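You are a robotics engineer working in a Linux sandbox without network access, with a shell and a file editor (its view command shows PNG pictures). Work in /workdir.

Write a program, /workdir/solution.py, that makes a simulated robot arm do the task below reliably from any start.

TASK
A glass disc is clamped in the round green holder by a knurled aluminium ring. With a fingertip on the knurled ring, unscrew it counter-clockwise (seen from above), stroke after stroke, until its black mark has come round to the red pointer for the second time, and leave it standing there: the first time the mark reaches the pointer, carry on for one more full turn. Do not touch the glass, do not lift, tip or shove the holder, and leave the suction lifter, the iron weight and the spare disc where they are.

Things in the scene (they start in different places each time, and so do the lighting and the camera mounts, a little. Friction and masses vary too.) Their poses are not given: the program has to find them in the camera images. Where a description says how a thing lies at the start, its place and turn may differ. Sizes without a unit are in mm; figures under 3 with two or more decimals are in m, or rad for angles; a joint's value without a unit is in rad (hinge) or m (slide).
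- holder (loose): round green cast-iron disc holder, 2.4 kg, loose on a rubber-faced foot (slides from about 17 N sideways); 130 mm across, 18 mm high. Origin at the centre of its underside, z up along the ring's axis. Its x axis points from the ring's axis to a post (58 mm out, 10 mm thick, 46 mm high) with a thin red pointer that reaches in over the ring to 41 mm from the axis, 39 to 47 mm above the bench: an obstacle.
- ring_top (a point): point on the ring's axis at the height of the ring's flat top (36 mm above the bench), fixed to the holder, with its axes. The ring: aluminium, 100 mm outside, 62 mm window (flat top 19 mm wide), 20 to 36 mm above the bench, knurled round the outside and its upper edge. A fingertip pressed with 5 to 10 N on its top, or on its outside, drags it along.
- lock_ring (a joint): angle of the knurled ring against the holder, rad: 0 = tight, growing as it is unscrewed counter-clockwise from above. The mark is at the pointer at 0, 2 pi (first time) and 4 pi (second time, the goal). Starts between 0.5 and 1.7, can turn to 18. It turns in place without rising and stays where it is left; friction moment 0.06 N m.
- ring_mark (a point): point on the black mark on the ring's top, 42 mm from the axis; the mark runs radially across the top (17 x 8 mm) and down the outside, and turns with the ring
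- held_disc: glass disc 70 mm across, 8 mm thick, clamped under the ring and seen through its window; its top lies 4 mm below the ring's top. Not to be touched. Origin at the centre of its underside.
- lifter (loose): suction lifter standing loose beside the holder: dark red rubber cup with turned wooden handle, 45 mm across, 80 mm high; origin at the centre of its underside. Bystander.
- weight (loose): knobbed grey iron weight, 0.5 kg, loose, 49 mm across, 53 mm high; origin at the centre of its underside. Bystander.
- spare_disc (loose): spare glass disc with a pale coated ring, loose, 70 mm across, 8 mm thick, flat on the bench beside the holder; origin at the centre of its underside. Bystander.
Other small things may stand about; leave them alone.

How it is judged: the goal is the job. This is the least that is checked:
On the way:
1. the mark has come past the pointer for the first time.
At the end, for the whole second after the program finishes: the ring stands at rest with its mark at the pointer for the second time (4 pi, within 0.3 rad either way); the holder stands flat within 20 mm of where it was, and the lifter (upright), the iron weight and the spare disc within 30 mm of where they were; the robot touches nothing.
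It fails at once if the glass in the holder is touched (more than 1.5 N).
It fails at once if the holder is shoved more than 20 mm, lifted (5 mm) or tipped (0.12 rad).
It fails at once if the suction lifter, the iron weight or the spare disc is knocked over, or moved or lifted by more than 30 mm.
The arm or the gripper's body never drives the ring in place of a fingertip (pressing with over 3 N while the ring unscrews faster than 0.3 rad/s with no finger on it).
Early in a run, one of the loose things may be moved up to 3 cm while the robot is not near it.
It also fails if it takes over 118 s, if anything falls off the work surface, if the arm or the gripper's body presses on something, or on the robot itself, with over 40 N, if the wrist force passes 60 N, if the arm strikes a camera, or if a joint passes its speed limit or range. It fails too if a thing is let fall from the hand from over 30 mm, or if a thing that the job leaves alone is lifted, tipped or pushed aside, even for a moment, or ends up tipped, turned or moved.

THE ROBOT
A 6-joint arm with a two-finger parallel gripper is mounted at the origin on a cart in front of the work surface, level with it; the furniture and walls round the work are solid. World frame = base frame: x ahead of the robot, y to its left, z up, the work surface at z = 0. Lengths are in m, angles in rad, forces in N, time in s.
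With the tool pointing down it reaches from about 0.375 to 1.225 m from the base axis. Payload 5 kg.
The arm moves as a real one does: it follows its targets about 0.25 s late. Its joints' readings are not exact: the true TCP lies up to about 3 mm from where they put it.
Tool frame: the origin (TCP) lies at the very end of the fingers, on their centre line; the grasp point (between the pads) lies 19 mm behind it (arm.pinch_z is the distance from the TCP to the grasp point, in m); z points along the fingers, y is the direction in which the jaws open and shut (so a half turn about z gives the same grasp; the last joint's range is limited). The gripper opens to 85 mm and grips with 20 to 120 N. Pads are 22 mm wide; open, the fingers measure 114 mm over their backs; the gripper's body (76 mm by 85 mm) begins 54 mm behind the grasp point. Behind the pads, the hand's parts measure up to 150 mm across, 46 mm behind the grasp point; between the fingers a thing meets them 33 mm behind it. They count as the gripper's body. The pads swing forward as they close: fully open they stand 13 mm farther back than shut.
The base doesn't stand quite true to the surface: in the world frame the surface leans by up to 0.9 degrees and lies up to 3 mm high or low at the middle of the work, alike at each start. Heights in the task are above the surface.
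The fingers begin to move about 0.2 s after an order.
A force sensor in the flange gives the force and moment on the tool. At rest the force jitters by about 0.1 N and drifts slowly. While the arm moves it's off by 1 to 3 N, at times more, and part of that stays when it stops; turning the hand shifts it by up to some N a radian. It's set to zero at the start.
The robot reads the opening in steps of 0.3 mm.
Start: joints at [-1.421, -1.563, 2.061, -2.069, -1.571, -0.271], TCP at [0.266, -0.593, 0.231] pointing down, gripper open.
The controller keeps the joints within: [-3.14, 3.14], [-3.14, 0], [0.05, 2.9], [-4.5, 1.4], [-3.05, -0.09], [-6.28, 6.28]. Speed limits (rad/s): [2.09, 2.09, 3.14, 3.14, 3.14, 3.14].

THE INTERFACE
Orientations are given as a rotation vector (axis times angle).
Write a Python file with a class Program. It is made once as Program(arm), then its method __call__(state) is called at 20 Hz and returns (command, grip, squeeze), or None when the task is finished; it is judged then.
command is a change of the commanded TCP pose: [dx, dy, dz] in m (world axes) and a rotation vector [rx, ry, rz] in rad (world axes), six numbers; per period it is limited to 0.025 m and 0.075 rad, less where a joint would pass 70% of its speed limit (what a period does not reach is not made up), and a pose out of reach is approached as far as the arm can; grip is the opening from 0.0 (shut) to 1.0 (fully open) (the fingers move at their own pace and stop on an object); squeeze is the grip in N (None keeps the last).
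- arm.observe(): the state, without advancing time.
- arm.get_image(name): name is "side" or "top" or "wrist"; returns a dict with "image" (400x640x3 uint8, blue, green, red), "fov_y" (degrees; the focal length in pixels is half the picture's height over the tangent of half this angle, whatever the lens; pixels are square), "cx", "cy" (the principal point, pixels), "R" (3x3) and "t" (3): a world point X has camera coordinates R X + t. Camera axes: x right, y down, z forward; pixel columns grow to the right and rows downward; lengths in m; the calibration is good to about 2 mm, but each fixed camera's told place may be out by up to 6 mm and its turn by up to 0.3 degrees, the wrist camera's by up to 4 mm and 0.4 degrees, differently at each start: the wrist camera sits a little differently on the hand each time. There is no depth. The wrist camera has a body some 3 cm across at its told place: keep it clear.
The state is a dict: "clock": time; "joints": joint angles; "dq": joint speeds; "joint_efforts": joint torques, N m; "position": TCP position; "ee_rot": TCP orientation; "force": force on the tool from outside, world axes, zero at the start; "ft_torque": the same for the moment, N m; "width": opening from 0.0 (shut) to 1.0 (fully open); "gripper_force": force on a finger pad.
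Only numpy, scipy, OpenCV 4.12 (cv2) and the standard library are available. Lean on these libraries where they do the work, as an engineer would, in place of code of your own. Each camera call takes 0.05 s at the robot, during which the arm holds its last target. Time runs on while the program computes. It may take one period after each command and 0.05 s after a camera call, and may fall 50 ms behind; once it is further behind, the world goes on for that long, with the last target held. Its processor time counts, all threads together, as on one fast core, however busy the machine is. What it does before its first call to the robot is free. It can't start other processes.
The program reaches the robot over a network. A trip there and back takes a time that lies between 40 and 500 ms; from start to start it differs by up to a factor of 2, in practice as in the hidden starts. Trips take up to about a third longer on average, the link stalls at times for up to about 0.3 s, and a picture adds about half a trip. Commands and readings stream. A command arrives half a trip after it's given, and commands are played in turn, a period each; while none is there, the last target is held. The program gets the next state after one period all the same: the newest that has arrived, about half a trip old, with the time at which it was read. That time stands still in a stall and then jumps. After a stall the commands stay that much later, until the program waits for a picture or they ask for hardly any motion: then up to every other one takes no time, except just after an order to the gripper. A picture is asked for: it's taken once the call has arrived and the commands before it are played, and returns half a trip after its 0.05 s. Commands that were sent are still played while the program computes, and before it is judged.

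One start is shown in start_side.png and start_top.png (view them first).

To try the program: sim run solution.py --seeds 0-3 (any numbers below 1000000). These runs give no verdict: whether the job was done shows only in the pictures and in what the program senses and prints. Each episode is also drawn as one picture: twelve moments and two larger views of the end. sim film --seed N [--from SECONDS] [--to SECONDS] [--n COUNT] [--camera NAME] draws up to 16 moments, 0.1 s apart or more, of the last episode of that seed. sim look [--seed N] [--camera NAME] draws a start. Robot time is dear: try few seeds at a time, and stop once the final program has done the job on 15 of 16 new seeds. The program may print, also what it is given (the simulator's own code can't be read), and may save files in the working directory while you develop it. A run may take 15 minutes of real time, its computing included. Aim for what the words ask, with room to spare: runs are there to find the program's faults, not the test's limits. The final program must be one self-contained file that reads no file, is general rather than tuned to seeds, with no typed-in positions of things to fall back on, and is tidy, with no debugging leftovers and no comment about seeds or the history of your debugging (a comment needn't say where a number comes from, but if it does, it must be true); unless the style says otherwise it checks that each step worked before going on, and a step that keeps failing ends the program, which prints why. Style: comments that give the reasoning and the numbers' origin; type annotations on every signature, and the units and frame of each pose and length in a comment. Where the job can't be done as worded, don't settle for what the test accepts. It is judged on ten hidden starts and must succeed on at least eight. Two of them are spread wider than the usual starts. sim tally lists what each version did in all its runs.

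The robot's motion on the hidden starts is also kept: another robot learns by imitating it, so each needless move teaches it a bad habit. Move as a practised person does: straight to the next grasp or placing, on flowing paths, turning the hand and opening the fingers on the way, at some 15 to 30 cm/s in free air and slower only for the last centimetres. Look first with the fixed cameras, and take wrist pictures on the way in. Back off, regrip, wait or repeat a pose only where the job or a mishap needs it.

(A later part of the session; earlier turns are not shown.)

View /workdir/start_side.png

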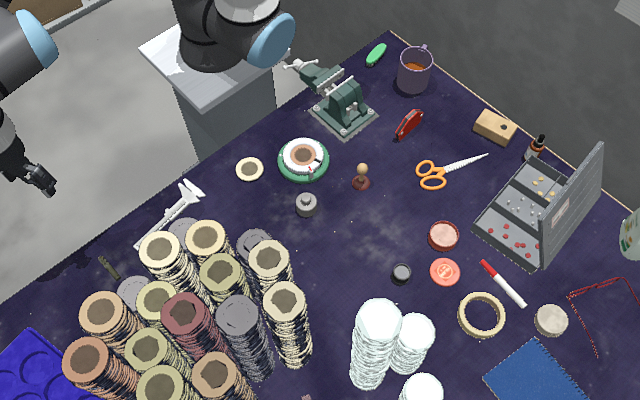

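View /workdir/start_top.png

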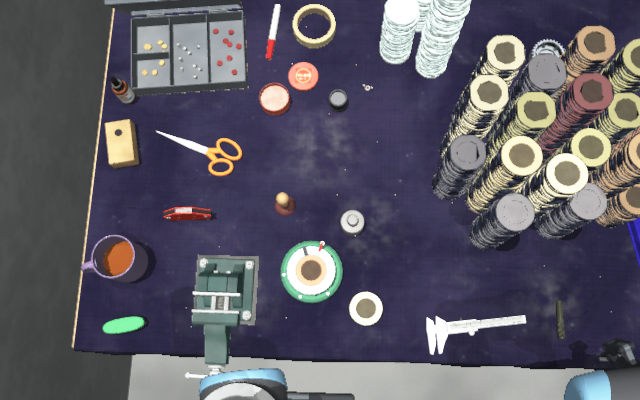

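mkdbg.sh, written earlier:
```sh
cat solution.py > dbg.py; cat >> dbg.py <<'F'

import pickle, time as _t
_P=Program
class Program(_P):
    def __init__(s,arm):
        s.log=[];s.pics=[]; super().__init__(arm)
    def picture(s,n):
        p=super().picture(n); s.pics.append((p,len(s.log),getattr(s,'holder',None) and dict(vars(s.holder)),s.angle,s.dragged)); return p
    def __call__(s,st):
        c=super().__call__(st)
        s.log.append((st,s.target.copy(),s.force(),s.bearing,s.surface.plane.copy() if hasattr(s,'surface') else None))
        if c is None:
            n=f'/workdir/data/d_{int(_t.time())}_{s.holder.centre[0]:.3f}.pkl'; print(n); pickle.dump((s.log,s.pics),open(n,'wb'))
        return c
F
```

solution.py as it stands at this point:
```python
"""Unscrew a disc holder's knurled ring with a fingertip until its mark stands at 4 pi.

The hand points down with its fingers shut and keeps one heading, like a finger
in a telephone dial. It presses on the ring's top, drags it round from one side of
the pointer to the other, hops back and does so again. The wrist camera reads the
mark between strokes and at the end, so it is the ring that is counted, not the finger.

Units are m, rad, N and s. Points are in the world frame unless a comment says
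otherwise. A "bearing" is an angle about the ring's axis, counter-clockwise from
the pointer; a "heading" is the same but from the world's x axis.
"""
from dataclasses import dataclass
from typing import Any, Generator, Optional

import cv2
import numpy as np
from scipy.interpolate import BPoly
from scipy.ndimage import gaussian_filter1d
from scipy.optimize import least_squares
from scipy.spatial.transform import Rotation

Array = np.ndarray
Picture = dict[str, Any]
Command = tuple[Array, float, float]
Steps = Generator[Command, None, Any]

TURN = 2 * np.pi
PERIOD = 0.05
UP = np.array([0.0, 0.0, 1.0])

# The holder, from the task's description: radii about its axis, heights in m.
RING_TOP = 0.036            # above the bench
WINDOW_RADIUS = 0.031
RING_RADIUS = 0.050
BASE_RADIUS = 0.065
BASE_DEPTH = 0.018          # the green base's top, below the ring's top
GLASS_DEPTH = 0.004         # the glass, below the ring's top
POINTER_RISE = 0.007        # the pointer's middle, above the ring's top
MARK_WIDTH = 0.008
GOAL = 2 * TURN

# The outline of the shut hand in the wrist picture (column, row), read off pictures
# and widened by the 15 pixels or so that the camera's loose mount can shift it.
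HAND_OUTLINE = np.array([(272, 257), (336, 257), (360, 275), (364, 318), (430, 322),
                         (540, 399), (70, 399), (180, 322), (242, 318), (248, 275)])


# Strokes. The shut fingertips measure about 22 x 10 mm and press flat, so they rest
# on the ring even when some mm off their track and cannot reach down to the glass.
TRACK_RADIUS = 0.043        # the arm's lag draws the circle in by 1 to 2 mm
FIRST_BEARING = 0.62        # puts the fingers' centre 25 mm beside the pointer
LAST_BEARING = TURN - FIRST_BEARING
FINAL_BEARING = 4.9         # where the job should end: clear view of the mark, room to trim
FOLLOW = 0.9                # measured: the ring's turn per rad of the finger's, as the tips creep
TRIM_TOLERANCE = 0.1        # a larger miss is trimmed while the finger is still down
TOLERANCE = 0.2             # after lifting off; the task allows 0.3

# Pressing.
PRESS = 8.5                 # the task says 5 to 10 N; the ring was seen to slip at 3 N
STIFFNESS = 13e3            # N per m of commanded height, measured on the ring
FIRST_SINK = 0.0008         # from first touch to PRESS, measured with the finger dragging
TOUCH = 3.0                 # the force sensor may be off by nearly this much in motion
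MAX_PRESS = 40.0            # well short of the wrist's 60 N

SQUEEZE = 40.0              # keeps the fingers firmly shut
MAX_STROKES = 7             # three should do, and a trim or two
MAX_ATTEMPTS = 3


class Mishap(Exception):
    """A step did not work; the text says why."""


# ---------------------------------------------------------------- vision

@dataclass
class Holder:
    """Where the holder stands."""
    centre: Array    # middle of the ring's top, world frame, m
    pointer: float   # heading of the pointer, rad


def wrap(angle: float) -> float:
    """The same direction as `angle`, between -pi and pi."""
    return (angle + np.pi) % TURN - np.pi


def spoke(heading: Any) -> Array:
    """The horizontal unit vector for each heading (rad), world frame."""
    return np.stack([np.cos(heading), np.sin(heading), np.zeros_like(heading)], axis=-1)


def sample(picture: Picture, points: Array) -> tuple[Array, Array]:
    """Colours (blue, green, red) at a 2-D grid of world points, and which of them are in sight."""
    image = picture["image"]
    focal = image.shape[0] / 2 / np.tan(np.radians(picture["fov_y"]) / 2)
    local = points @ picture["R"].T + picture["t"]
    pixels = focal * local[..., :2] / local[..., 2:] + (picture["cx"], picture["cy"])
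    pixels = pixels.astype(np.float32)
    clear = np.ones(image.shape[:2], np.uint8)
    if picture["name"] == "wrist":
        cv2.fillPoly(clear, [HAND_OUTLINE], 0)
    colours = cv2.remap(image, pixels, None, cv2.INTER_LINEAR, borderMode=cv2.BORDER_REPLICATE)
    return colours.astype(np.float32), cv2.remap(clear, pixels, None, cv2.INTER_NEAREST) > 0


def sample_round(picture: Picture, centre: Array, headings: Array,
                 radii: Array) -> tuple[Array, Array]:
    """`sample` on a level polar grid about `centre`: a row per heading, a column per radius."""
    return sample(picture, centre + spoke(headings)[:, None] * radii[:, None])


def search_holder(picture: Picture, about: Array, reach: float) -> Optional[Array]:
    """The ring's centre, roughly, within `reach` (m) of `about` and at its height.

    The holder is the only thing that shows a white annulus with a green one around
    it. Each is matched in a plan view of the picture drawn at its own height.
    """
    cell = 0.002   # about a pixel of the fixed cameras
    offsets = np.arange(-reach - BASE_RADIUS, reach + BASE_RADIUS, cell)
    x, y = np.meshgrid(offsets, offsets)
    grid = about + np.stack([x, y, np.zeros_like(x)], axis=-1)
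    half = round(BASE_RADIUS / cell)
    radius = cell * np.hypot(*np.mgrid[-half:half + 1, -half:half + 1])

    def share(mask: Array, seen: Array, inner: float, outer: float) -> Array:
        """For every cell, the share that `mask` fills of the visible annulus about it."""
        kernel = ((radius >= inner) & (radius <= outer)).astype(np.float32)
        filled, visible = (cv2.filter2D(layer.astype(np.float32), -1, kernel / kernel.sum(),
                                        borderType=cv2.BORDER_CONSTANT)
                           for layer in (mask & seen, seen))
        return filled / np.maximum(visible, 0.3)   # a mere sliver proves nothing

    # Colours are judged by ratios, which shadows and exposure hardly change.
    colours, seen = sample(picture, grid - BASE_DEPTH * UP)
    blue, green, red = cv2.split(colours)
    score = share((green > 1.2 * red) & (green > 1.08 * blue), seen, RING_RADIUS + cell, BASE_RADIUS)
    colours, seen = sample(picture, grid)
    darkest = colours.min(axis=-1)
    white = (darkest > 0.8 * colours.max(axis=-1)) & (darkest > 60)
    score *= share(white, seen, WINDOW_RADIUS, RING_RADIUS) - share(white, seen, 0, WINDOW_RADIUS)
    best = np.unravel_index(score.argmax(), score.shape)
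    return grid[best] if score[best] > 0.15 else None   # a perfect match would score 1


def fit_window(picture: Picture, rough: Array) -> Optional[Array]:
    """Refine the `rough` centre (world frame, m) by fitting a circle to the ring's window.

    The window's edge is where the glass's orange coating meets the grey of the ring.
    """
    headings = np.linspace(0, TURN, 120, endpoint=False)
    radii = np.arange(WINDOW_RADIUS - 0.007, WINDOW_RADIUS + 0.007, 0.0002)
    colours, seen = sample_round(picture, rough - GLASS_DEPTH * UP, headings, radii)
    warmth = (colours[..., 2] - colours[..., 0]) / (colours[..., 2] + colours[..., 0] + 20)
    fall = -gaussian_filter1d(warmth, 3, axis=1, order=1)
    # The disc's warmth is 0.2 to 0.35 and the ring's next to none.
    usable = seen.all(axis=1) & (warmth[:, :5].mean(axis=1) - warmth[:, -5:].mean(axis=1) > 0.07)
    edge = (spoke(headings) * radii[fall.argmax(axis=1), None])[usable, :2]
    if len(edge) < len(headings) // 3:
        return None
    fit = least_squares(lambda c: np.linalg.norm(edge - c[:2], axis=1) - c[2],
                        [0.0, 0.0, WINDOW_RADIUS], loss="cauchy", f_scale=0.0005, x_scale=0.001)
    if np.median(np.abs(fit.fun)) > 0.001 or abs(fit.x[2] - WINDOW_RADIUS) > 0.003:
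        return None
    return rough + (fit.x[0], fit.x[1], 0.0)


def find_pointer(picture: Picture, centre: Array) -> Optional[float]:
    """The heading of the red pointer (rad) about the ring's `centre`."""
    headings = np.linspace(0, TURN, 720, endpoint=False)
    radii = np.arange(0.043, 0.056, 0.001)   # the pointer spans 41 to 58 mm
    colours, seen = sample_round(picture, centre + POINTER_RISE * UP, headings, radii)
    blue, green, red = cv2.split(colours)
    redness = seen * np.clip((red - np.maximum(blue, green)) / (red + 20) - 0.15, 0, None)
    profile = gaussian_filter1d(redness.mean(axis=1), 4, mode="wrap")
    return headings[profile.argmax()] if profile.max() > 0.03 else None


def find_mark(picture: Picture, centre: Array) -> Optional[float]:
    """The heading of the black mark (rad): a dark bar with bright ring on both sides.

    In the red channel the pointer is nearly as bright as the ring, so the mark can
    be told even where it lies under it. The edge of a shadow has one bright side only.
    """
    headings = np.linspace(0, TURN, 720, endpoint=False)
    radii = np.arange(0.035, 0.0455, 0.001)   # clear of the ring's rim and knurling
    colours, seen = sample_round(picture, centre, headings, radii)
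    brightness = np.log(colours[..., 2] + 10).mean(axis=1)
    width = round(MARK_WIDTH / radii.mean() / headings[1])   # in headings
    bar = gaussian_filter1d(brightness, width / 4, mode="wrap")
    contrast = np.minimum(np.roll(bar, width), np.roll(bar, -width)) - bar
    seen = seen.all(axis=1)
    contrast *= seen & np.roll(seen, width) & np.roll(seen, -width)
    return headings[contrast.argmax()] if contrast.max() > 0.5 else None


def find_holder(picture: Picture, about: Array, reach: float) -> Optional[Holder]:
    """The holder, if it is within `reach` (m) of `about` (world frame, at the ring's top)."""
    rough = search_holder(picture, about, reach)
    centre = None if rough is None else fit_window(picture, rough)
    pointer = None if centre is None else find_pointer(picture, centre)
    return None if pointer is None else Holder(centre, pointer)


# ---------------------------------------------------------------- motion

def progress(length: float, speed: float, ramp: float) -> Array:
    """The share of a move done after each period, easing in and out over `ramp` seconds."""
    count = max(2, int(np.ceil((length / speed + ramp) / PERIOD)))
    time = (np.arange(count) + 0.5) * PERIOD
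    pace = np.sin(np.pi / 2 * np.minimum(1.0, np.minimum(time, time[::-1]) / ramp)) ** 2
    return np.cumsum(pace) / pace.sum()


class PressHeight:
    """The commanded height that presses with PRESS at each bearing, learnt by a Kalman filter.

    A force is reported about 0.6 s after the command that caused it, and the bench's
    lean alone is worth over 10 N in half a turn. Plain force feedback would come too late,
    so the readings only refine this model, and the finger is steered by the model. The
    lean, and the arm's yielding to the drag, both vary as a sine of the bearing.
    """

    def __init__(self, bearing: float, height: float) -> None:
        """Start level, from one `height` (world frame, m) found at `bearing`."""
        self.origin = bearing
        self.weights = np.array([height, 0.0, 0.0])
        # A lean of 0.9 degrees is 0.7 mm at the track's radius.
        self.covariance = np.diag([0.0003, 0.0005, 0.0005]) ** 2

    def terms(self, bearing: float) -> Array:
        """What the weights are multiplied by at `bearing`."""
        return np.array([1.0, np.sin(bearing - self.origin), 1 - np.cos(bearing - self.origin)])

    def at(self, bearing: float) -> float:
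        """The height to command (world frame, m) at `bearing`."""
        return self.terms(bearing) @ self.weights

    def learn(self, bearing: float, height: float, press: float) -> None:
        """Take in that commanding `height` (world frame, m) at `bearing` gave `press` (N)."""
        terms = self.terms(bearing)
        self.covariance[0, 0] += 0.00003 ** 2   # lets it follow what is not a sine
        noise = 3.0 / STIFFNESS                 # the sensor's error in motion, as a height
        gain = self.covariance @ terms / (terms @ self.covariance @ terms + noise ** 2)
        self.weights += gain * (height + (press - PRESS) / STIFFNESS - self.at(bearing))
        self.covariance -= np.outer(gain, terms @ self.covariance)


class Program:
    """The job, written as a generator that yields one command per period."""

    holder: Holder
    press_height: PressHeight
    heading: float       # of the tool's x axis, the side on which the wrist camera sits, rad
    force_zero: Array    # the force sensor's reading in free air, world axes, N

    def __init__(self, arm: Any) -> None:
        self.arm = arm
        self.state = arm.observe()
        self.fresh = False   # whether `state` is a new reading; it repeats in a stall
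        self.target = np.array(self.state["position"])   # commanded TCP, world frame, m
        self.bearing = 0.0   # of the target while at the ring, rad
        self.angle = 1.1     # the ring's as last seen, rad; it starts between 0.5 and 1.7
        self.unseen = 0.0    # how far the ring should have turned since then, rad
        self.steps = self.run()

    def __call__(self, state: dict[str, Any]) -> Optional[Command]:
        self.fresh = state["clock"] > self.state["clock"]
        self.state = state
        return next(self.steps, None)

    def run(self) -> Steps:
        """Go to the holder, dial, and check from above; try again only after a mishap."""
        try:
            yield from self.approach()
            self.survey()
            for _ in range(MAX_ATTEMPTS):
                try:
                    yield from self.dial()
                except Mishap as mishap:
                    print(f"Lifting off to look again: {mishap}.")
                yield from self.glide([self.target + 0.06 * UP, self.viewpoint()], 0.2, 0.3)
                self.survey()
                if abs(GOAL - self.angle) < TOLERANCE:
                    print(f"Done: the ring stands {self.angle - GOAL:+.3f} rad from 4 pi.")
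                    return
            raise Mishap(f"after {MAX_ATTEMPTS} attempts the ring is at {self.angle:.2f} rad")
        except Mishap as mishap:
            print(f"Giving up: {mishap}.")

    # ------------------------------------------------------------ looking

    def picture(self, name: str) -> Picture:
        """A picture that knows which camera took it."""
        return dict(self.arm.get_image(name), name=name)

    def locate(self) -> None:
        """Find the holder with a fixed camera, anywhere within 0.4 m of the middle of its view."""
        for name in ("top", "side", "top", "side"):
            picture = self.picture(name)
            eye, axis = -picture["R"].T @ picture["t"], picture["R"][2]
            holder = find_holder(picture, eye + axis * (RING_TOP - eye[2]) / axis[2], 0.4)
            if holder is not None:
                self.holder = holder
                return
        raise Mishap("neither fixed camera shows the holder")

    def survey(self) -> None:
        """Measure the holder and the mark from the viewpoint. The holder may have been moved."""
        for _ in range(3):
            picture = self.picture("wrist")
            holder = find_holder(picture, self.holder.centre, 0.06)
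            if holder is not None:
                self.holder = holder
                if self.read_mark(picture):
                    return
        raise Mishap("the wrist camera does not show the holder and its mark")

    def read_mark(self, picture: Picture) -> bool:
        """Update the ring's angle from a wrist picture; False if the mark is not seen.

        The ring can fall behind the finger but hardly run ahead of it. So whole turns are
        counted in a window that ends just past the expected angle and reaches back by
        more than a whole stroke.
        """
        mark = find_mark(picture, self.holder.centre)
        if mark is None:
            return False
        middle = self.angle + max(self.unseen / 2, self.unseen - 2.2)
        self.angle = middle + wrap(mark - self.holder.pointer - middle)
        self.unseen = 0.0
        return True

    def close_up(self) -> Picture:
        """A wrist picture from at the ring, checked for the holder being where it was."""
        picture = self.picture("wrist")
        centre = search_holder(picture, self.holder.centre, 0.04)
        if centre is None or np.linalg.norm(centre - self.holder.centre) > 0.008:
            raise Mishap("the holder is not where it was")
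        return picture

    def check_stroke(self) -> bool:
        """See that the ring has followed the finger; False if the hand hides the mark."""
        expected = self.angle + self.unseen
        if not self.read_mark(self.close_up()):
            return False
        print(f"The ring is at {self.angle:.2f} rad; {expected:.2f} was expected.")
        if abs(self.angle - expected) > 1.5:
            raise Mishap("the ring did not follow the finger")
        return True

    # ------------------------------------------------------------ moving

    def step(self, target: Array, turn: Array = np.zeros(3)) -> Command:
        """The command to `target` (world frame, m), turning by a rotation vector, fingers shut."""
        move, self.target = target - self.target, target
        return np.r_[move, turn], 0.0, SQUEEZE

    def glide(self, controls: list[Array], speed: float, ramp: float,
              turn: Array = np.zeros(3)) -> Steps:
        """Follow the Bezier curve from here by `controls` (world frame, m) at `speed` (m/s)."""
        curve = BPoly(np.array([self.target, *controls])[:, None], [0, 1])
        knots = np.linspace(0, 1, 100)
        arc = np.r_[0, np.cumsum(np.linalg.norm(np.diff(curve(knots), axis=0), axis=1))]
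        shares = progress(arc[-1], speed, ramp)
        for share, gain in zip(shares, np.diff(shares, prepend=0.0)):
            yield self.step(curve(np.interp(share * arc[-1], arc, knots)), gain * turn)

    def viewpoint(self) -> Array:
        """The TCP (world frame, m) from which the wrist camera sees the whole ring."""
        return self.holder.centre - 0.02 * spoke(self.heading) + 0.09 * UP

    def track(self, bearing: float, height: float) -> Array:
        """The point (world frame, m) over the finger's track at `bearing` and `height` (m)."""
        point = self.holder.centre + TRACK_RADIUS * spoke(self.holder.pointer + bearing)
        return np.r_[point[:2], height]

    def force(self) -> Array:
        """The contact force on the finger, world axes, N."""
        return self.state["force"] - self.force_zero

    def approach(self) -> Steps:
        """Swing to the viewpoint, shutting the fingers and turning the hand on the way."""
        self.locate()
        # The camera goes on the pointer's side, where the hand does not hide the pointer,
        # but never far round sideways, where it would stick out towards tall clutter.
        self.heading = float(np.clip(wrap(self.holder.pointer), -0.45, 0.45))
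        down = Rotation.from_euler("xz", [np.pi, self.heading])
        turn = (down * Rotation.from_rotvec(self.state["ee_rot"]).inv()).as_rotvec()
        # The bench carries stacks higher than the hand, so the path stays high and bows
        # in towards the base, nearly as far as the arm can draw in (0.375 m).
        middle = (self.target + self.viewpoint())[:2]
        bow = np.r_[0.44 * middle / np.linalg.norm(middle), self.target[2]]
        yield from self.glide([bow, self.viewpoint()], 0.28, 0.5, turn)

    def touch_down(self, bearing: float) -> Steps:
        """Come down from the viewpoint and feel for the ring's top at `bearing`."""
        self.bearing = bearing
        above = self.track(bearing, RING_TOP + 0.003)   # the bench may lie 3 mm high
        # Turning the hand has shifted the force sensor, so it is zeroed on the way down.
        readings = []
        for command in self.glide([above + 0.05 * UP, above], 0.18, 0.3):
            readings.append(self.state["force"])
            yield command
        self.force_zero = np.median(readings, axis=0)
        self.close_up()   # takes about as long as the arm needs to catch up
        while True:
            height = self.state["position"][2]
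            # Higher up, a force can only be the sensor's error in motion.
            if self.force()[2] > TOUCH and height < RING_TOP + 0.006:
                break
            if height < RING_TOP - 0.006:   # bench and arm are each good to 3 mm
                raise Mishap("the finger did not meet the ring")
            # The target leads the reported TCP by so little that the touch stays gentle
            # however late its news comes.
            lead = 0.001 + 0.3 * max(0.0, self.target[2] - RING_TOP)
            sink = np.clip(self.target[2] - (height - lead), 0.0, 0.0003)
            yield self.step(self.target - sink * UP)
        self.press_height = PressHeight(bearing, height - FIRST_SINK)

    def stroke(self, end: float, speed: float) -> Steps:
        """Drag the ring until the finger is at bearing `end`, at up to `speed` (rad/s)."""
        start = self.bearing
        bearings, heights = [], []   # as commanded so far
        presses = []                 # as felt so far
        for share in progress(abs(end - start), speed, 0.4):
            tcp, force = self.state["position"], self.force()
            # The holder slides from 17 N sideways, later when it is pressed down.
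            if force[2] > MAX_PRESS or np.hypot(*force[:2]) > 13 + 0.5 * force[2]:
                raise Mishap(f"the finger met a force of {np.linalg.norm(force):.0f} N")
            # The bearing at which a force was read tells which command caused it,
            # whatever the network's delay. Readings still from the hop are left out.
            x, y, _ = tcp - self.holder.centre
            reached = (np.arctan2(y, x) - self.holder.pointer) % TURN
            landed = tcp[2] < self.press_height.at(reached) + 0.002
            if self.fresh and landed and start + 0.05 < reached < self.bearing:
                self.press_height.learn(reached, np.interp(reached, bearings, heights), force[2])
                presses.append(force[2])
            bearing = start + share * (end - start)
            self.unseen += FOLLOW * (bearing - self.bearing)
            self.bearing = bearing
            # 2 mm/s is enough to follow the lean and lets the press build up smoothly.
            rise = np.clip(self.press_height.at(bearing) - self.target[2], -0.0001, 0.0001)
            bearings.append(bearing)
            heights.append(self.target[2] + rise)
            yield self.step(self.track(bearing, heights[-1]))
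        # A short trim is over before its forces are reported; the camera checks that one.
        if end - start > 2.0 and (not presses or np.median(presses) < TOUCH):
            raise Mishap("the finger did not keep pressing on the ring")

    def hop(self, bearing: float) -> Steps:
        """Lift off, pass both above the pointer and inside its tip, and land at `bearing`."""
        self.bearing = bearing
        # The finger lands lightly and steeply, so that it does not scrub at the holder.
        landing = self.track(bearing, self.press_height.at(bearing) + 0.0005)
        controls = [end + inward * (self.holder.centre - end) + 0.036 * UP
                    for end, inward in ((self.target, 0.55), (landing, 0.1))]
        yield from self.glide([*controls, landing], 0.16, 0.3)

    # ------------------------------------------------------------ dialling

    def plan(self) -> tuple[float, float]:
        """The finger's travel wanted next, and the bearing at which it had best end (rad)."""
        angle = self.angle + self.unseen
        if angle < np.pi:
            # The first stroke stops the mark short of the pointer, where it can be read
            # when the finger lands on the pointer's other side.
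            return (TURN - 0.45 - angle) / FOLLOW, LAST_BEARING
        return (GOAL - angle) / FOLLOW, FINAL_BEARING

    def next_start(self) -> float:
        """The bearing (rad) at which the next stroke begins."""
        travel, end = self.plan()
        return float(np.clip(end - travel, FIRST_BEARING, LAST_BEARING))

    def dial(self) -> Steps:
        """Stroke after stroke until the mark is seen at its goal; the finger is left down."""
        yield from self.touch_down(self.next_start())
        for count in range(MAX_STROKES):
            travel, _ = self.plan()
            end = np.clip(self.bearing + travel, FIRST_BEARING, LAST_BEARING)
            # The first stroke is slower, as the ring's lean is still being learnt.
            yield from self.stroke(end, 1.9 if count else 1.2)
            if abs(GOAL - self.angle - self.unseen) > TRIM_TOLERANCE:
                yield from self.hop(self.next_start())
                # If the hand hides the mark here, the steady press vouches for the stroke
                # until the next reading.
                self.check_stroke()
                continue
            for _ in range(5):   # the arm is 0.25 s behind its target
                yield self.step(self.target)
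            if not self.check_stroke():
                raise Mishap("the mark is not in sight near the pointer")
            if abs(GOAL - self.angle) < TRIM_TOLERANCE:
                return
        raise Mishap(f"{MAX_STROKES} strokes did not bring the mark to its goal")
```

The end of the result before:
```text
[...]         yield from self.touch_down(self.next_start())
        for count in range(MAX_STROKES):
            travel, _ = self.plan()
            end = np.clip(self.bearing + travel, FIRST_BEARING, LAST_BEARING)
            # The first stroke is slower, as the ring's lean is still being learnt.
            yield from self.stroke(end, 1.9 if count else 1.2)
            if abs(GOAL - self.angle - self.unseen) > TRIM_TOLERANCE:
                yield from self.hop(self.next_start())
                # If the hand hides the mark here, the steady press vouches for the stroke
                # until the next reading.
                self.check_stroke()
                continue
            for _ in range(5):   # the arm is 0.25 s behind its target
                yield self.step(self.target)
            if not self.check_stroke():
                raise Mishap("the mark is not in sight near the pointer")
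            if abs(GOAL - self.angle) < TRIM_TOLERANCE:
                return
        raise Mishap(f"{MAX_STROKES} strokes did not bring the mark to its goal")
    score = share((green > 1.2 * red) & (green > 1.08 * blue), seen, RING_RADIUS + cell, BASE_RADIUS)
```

```bash
cd /workdir; cat > t4.py <<'E'
import pickle,glob,os
from solution import *
np.set_printoptions(precision=1,suppress=True)
for f in sorted(glob.glob('data/d_*'))[:2]:
    log,pics=pickle.load(open(f,'rb')); h=pics[-1][2]; R=Rotation.from_euler('z',-h['pointer'])
    P=R.apply(np.array([l[0]['position'] for l in log])-h['centre'])*1000; T=R.apply(np.array([l[1] for l in log])-h['centre'])*1000
    i=pics[3][1]
    for k in range(i-20,i+8): print(k,round(log[k][0]['clock'],2),T[k],P[k])
E
python3 t4.py
```

```text
179 10.23 [ 34.9 -25.2  -1.3] [ 19.1 -38.2  -0.6]
180 10.28 [ 35.  -25.   -1.3] [ 21.4 -37.   -0.6]
181 10.33 [ 35.  -25.   -1.3] [ 23.5 -35.7  -0.6]
182 10.38 [ 34.9 -24.9  -1.2] [ 25.2 -34.6  -0.7]
183 10.43 [ 34.5 -24.6  -0.3] [ 27.5 -32.9  -0.7]
184 10.47 [ 33.3 -23.6   2.1] [ 28.9 -31.7  -0.7]
185 10.53 [ 31.4 -21.7   6. ] [ 30.4 -30.4  -0.7]
186 10.58 [ 29.1 -18.7  11.2] [ 31.9 -29.   -0.7]
187 10.62 [ 27.1 -14.3  16.8] [ 32.7 -28.2  -0.7]
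188 10.68 [25.9 -8.7 21.7] [ 33.4 -27.4  -0.7]
189 10.73 [25.7 -2.  25. ] [ 34.  -26.7  -0.8]
190 10.78 [26.7  5.4 26. ] [ 34.3 -26.2  -0.6]
191 10.82 [28.6 12.3 23.9] [ 34.1 -25.6  -0.4]
192 10.88 [30.7 17.9 19.3] [ 33.5 -24.6   0.7]
193 10.93 [32.6 21.6 13.2] [ 32.7 -23.4   2.7]
194 10.98 [33.8 23.7  7.3] [ 31.6 -21.6   5.5]
195 11.03 [34.5 24.6  2.6] [ 30.4 -19.    9. ]
196 11.08 [34.9 24.9 -0.1] [ 29.4 -15.5  12.6]
197 11.13 [35.  25.  -1.2] [ 28.7 -11.1  15.9]
198 11.18 [35.  25.  -1.3] [28.6 -6.1 18.3]
199 11.23 [35.  25.  -1.4] [28.9 -0.7 19.3]
200 11.64 [34.8 25.3 -1.5] [34.2 23.   2. ]
201 11.71 [34.2 26.  -1.6] [34.5 23.7  0.7]
202 11.76 [33.2 27.3 -1.7] [34.6 24.1  0.1]
203 11.79 [31.7 29.1 -1.8] [34.7 24.3 -0.2]
204 11.86 [29.5 31.3 -1.9] [34.8 24.6 -0.7]
205 11.91 [26.7 33.7 -1.9] [34.9 24.7 -0.9]
206 11.96 [23.5 36.  -1.9] [34.9 24.7 -1. ]
187 10.61 [ 34.9 -25.2  -1. ] [ 17.2 -38.9  -0.5]
188 10.67 [ 35.  -25.   -0.9] [ 19.9 -37.6  -0.5]
189 10.72 [ 35.  -25.   -0.9] [ 22.1 -36.4  -0.5]
190 10.77 [ 34.9 -24.9  -0.8] [ 24.2 -35.1  -0.5]
191 10.82 [ 34.5 -24.6   0.1] [ 26.2 -33.7  -0.5]
192 10.85 [ 33.3 -23.6   2.4] [ 27.5 -32.8  -0.5]
193 10.92 [ 31.4 -21.7   6.3] [ 29.7 -30.9  -0.5]
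194 10.97 [ 29.1 -18.7  11.5] [ 31.  -29.6  -0.6]
195 11.01 [ 27.1 -14.3  17.1] [ 32.1 -28.7  -0.5]
196 11.07 [25.9 -8.7 21.9] [ 33.1 -27.6  -0.6]
197 11.12 [25.7 -1.9 25.3] [ 33.8 -26.9  -0.6]
198 11.17 [26.7  5.4 26.2] [ 34.1 -26.4  -0.6]
199 11.22 [28.6 12.3 24.2] [ 34.3 -25.8  -0.4]
200 11.27 [30.7 17.9 19.6] [ 33.9 -25.2   0.2]
201 11.31 [32.6 21.6 13.5] [ 33.4 -24.4   1.3]
202 11.36 [33.8 23.7  7.6] [ 32.5 -23.1   3.5]
203 11.42 [34.5 24.6  3. ] [ 31.2 -20.8   6.9]
204 11.47 [34.9 24.9  0.2] [ 30.  -17.8  10.4]
205 11.5 [35.  25.  -0.9] [ 29.4 -15.4  12.8]
206 11.56 [35. 25. -1.] [ 28.7 -10.2  16.5]
207 11.61 [35.  25.  -1.1] [28.6 -5.1 18.7]
208 12.1 [34.8 25.3 -1.2] [34.5 23.5  1.5]
209 12.14 [34.2 26.  -1.3] [34.6 23.9  0.8]
210 12.2 [33.2 27.3 -1.4] [34.7 24.3  0.2]
211 12.25 [31.7 29.1 -1.5] [34.8 24.5 -0.2]
212 12.28 [29.5 31.3 -1.6] [34.8 24.6 -0.4]
213 12.35 [26.7 33.7 -1.6] [34.9 24.7 -0.6]
214 12.39 [23.5 36.  -1.6] [34.9 24.8 -0.8]
```

```bash
cd /workdir; python3 - <<'E'
s=open('solution.py').read()
def rep(a,b):
    global s
    assert s.count(a)==1,a
    s=s.replace(a,b)
rep('"""Lift off, pass both above the pointer and inside its tip, and land at `bearing`."""','"""Lift off, arc over the pointer, bowing in away from its post, and land at `bearing`."""')
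rep('''        controls = [end + inward * (self.holder.centre - end) + 0.036 * UP
''','''        # The arm's lag flattens the arc to about 24 mm; the pointer stands 11 mm over the ring.
        controls = [end + inward * (self.holder.centre - end) + 0.044 * UP
''')
rep('''    score = share((green > 1.2 * red) & (green > 1.08 * blue), seen, RING_RADIUS + cell, BASE_RADIUS)
''','''    painted = (green > 1.2 * red) & (green > 1.08 * blue)
    score = share(painted, seen, RING_RADIUS + cell, BASE_RADIUS)
''')
rep("(248, 275)])\n\n\n","(248, 275)])\n\n")
rep("# Strokes. The shut fingertips","# Strokes (m, rad). The shut fingertips")
rep("press flat, so they rest\n# on the ring even","press flat, so they\n# rest on the ring even")
rep("# Pressing.\n","# Pressing (N, m).\n")
rep("measured: the ring's turn per rad of the finger's, as the tips creep","the ring's turn per rad of the finger's, measured with the camera")
rep("# the force sensor may be off by nearly this much in motion","# the force sensor is off by 1 to 3 N in motion")
rep("The holder, from the task's description: radii about its axis, heights in m.","The holder, from the task's description: radii about its axis and heights, in m.")
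rep('''        """Start level, from one `height` (world frame, m) found at `bearing`."""''','''        """Start level, from one `height` (world frame, m) found at `bearing` (rad)."""''')
rep('''    """`sample` on a level polar grid about `centre`: a row per heading, a column per radius."""''','''    """`sample` about `centre` (world frame, m): a row per heading, a column per radius (m)."""''')
rep('''within `reach` (m) of `about` and at its height.
''','''within `reach` (m) of `about` (world frame, m).
''')
rep('''about the ring's `centre`."""''','''about the ring's `centre` (world frame, m)."""''')
rep('''    """The heading of the black mark (rad): a dark bar with bright ring on both sides.

    In the red channel the pointer is nearly as bright as the ring, so the mark can
    be told even where it lies under it. The edge of a shadow has one bright side only.
''','''    """The heading of the black mark (rad) about the ring's `centre` (world frame, m).

    It is a dark bar with bright ring on both sides; a shadow's edge has only one. In the
    red channel the pointer is bright too, so the mark can be told even under it.
''')
rep('''at a 2-D grid of world points, and which of them are in sight."""''','''at a grid of points (world frame, m), and which are in sight."""''')
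rep("def __init__(self, arm: Any) -> None:\n","def __init__(self, arm: Any) -> None:\n")
open('solution.py','w').write(s)
E
awk 'length>100' solution.py
sh mkdbg.sh; mv data/d_* old/
cp dbg.py f1.py; cat >> f1.py <<'E'
_Q=Program
class Program(_Q):
    def locate(s):
        super().locate(); s.holder.centre=s.holder.centre+[.030,.018,0]
E
cp dbg.py f2.py; cat >> f2.py <<'E'
_Q=Program
class Program(_Q):
    n=0
    def locate(s):
        super().locate(); s.holder.centre=s.holder.centre+[-.033,-.012,0]
    def hop(s,b):
        s.n+=1
        if s.n==1: s.press_height.weights[0]+=.005
        yield from super().hop(b)
E
sim run f1.py --seeds 9; sim run f2.py --seeds 10; python3 an.py data/d_* 2>&1 | tail -3
```

```text
seed 9: ran (23.9 s, 0.05 s of it while the program computed)
  peaks (forces smoothed over 0.04 s; joint_speed as a share of its limit): {'wrist_N': 16.84, 'joint_speed': 0.27}
  printed:
    The ring is at 5.46 rad; 5.42 was expected.
    The ring is at 12.52 rad; 12.57 was expected.
    Done: the ring stands -0.035 rad from 4 pi.
    /workdir/data/d_1799214489_0.539.pkl
seed 9 drawn, picture: /workdir/pics/film_16_9.png
1 run
seed 10: ran (32.98 s)
  peaks (forces smoothed over 0.04 s; joint_speed as a share of its limit): {'wrist_N': 17.9, 'joint_speed': 0.29}
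  printed:
    The ring is at 5.24 rad; 5.21 was expected.
    Lifting off to look again: the finger did not keep pressing on the ring.
    The ring is at 12.48 rad; 12.57 was expected.
    Done: the ring stands -0.044 rad from 4 pi.
    /workdir/data/d_1799214528_0.524.pkl
seed 10 drawn, picture: /workdir/pics/film_17_10.png
1 run
    print(i,round(log[min(i,len(log)-1)][0]['clock'],2),h['centre']*1000,round(h['seen_top']*1000,1),'ang',round(a,2),round(d,2),'| win',w and ((w[0]-h['centre'])*1000,round(w[1]*1000,1)),'mark',m and round(wrap(m-h['pointer']),2),'ptr',po and round(wrap(po-h['pointer']),3))
                                                                               ~^^^^^^^^^^^^
KeyError: 'seen_top'
```

```bash
cd /workdir; sim run solution.py --seeds 100-115; sim tally
```

```text
seed 100: ran (23.21 s, 0.07 s of it while the program computed)
  peaks (forces smoothed over 0.04 s; joint_speed as a share of its limit): {'wrist_N': 15.57, 'joint_speed': 0.27}
  printed:
    The ring is at 5.86 rad; 5.83 was expected.
    The ring is at 10.38 rad; 10.40 was expected.
    The ring is at 12.59 rad; 12.57 was expected.
    Done: the ring stands +0.079 rad from 4 pi.
seed 101: ran (22.51 s, 0.07 s of it while the program computed)
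  peaks (forces smoothed over 0.04 s; joint_speed as a share of its limit): {'wrist_N': 16.56, 'joint_speed': 0.27}
  printed:
    The ring is at 5.55 rad; 5.51 was expected.
    The ring is at 10.10 rad; 10.09 was expected.
    The ring is at 12.52 rad; 12.57 was expected.
    Done: the ring stands +0.009 rad from 4 pi.
seed 102: ran (22.77 s, 0.07 s of it while the program computed)
  peaks (forces smoothed over 0.04 s; joint_speed as a share of its limit): {'wrist_N': 20.4, 'joint_speed': 0.28}
  printed:
    The ring is at 5.97 rad; 5.83 was expected.
    The ring is at 10.49 rad; 10.51 was expected.
    The ring is at 12.56 rad; 12.57 was expected.
    Done: the ring stands +0.070 rad from 4 pi.
seed 103: ran (24.62 s, 0.08 s of it while the program computed)
  peaks (forces smoothed over 0.04 s; joint_speed as a share of its limit): {'wrist_N': 16.01, 'joint_speed': 0.26}
  printed:
    The ring is at 5.43 rad; 5.34 was expected.
    The ring is at 12.52 rad; 12.57 was expected.
    Giving up: the wrist camera does not show the holder and its mark.
seed 104: ran (22.42 s, 0.06 s of it while the program computed)
  peaks (forces smoothed over 0.04 s; joint_speed as a share of its limit): {'wrist_N': 18.14, 'joint_speed': 0.27}
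  printed:
    The ring is at 5.51 rad; 5.47 was expected.
    The ring is at 10.09 rad; 10.05 was expected.
    The ring is at 12.52 rad; 12.57 was expected.
    Done: the ring stands +0.000 rad from 4 pi.
seed 105: ran (23.9 s, 0.05 s of it while the program computed)
  peaks (forces smoothed over 0.04 s; joint_speed as a share of its limit): {'wrist_N': 17.11, 'joint_speed': 0.26}
  printed:
    The ring is at 5.66 rad; 5.59 was expected.
    The ring is at 10.25 rad; 10.20 was expected.
    The ring is at 12.51 rad; 12.57 was expected.
    Done: the ring stands +0.017 rad from 4 pi.
seed 106: ran (22.13 s, 0.07 s of it while the program computed)
  peaks (forces smoothed over 0.04 s; joint_speed as a share of its limit): {'wrist_N': 19.59, 'joint_speed': 0.28}
  printed:
    The ring is at 5.91 rad; 5.83 was expected.
    The ring is at 10.41 rad; 10.45 was expected.
    Lifting off to look again: the mark is not in sight near the pointer.
    Done: the ring stands +0.026 rad from 4 pi.
seed 107: ran (23.29 s, 0.07 s of it while the program computed)
  peaks (forces smoothed over 0.04 s; joint_speed as a share of its limit): {'wrist_N': 15.65, 'joint_speed': 0.26}
  printed:
    The ring is at 5.42 rad; 5.38 was expected.
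    The ring is at 12.48 rad; 12.57 was expected.
    Done: the ring stands -0.052 rad from 4 pi.
seed 108: ran (23.32 s, 0.06 s of it while the program computed)
  peaks (forces smoothed over 0.04 s; joint_speed as a share of its limit): {'wrist_N': 14.33, 'joint_speed': 0.26}
  printed:
    The ring is at 5.54 rad; 5.45 was expected.
    The ring is at 10.03 rad; 10.08 was expected.
    The ring is at 12.53 rad; 12.57 was expected.
    Giving up: the wrist camera does not show the holder and its mark.
seed 109: ran (23.37 s, 0.07 s of it while the program computed)
  peaks (forces smoothed over 0.04 s; joint_speed as a share of its limit): {'wrist_N': 18.3, 'joint_speed': 0.28}
  printed:
    The ring is at 5.94 rad; 5.83 was expected.
    The ring is at 10.46 rad; 10.48 was expected.
    The ring is at 12.54 rad; 12.57 was expected.
    Done: the ring stands -0.009 rad from 4 pi.
seed 110: ran (23.5 s, 0.05 s of it while the program computed)
  peaks (forces smoothed over 0.04 s; joint_speed as a share of its limit): {'wrist_N': 15.12, 'joint_speed': 0.28}
  printed:
    The ring is at 5.59 rad; 5.57 was expected.
    The ring is at 10.13 rad; 10.12 was expected.
    The ring is at 12.52 rad; 12.57 was expected.
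    Done: the ring stands +0.000 rad from 4 pi.
seed 111: ran (22.38 s, 0.07 s of it while the program computed)
  peaks (forces smoothed over 0.04 s; joint_speed as a share of its limit): {'wrist_N': 15.01, 'joint_speed': 0.25}
  printed:
    The ring is at 5.46 rad; 5.41 was expected.
    The ring is at 12.57 rad; 12.57 was expected.
    Done: the ring stands +0.079 rad from 4 pi.
seed 112: ran (24.15 s, 0.05 s of it while the program computed)
  peaks (forces smoothed over 0.04 s; joint_speed as a share of its limit): {'wrist_N': 23.23, 'joint_speed': 0.3}
  printed:
    The ring is at 5.38 rad; 5.27 was expected.
    The ring is at 12.55 rad; 12.57 was expected.
    Done: the ring stands +0.079 rad from 4 pi.
seed 113: ran (22.91 s, 0.07 s of it while the program computed)
  peaks (forces smoothed over 0.04 s; joint_speed as a share of its limit): {'wrist_N': 16.12, 'joint_speed': 0.27}
  printed:
    The ring is at 5.96 rad; 5.83 was expected.
    The ring is at 10.42 rad; 10.50 was expected.
    The ring is at 12.59 rad; 12.57 was expected.
    Done: the ring stands +0.079 rad from 4 pi.
seed 114: ran (21.1 s, 0.07 s of it while the program computed)
  peaks (forces smoothed over 0.04 s; joint_speed as a share of its limit): {'wrist_N': 16.79, 'joint_speed': 0.27}
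  printed:
    The ring is at 5.93 rad; 5.83 was expected.
    The ring is at 10.42 rad; 10.46 was expected.
    The ring is at 12.56 rad; 12.57 was expected.
    Done: the ring stands +0.061 rad from 4 pi.
seed 115: ran (21.55 s, 0.06 s of it while the program computed)
  peaks (forces smoothed over 0.04 s; joint_speed as a share of its limit): {'wrist_N': 18.64, 'joint_speed': 0.26}
  printed:
    The ring is at 5.96 rad; 5.80 was expected.
    The ring is at 10.47 rad; 10.50 was expected.
    The ring is at 12.59 rad; 12.57 was expected.
    Done: the ring stands +0.087 rad from 4 pi.
seed 100 drawn, picture: /workdir/pics/film_33_100.png
seed 101 drawn, picture: /workdir/pics/film_33_101.png
seed 102 drawn, picture: /workdir/pics/film_33_102.png
seed 103 drawn, picture: /workdir/pics/film_33_103.png
seed 104 drawn, picture: /workdir/pics/film_33_104.png
seed 105 drawn, picture: /workdir/pics/film_33_105.png
seed 106 drawn, picture: /workdir/pics/film_33_106.png
seed 107 drawn, picture: /workdir/pics/film_33_107.png
seed 108 drawn, picture: /workdir/pics/film_33_108.png
seed 109 drawn, picture: /workdir/pics/film_33_109.png
seed 110 drawn, picture: /workdir/pics/film_33_110.png
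seed 111 drawn, picture: /workdir/pics/film_33_111.png
seed 112 drawn, picture: /workdir/pics/film_33_112.png
seed 113 drawn, picture: /workdir/pics/film_33_113.png
seed 114 drawn, picture: /workdir/pics/film_33_114.png
seed 115 drawn, picture: /workdir/pics/film_33_115.png
16 run
version 1, probe0.py: 3 runs, on seeds 0-2; peak wrist force 0 N, highest fall 0 mm, largest shift of a thing to be left alone 0 mm
version 2, probe1.py: 1 runs, on seeds 0; peak wrist force 22 N, highest fall 0 mm, largest shift of a thing to be left alone 0 mm
version 3, dbg.py: 3 runs, on seeds 1-3; peak wrist force 36 N, highest fall 0 mm, largest shift of a thing to be left alone 0 mm
version 4, dbg.py: 3 runs, on seeds 1-3; peak wrist force 29 N, highest fall 0 mm, largest shift of a thing to be left alone 0 mm
version 5, dbg.py: 5 runs, on seeds 4-8; peak wrist force 26 N, highest fall 0 mm, largest shift of a thing to be left alone 0 mm
version 6, f1.py: 1 runs, on seeds 9; peak wrist force 17 N, highest fall 0 mm, largest shift of a thing to be left alone 0 mm
version 7, f2.py: 1 runs, on seeds 10; peak wrist force 18 N, highest fall 0 mm, largest shift of a thing to be left alone 0 mm
version 8, solution.py as it stands: 16 runs, on seeds 100-115; peak wrist force 23 N, highest fall 0 mm, largest shift of a thing to be left alone 0 mm
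```

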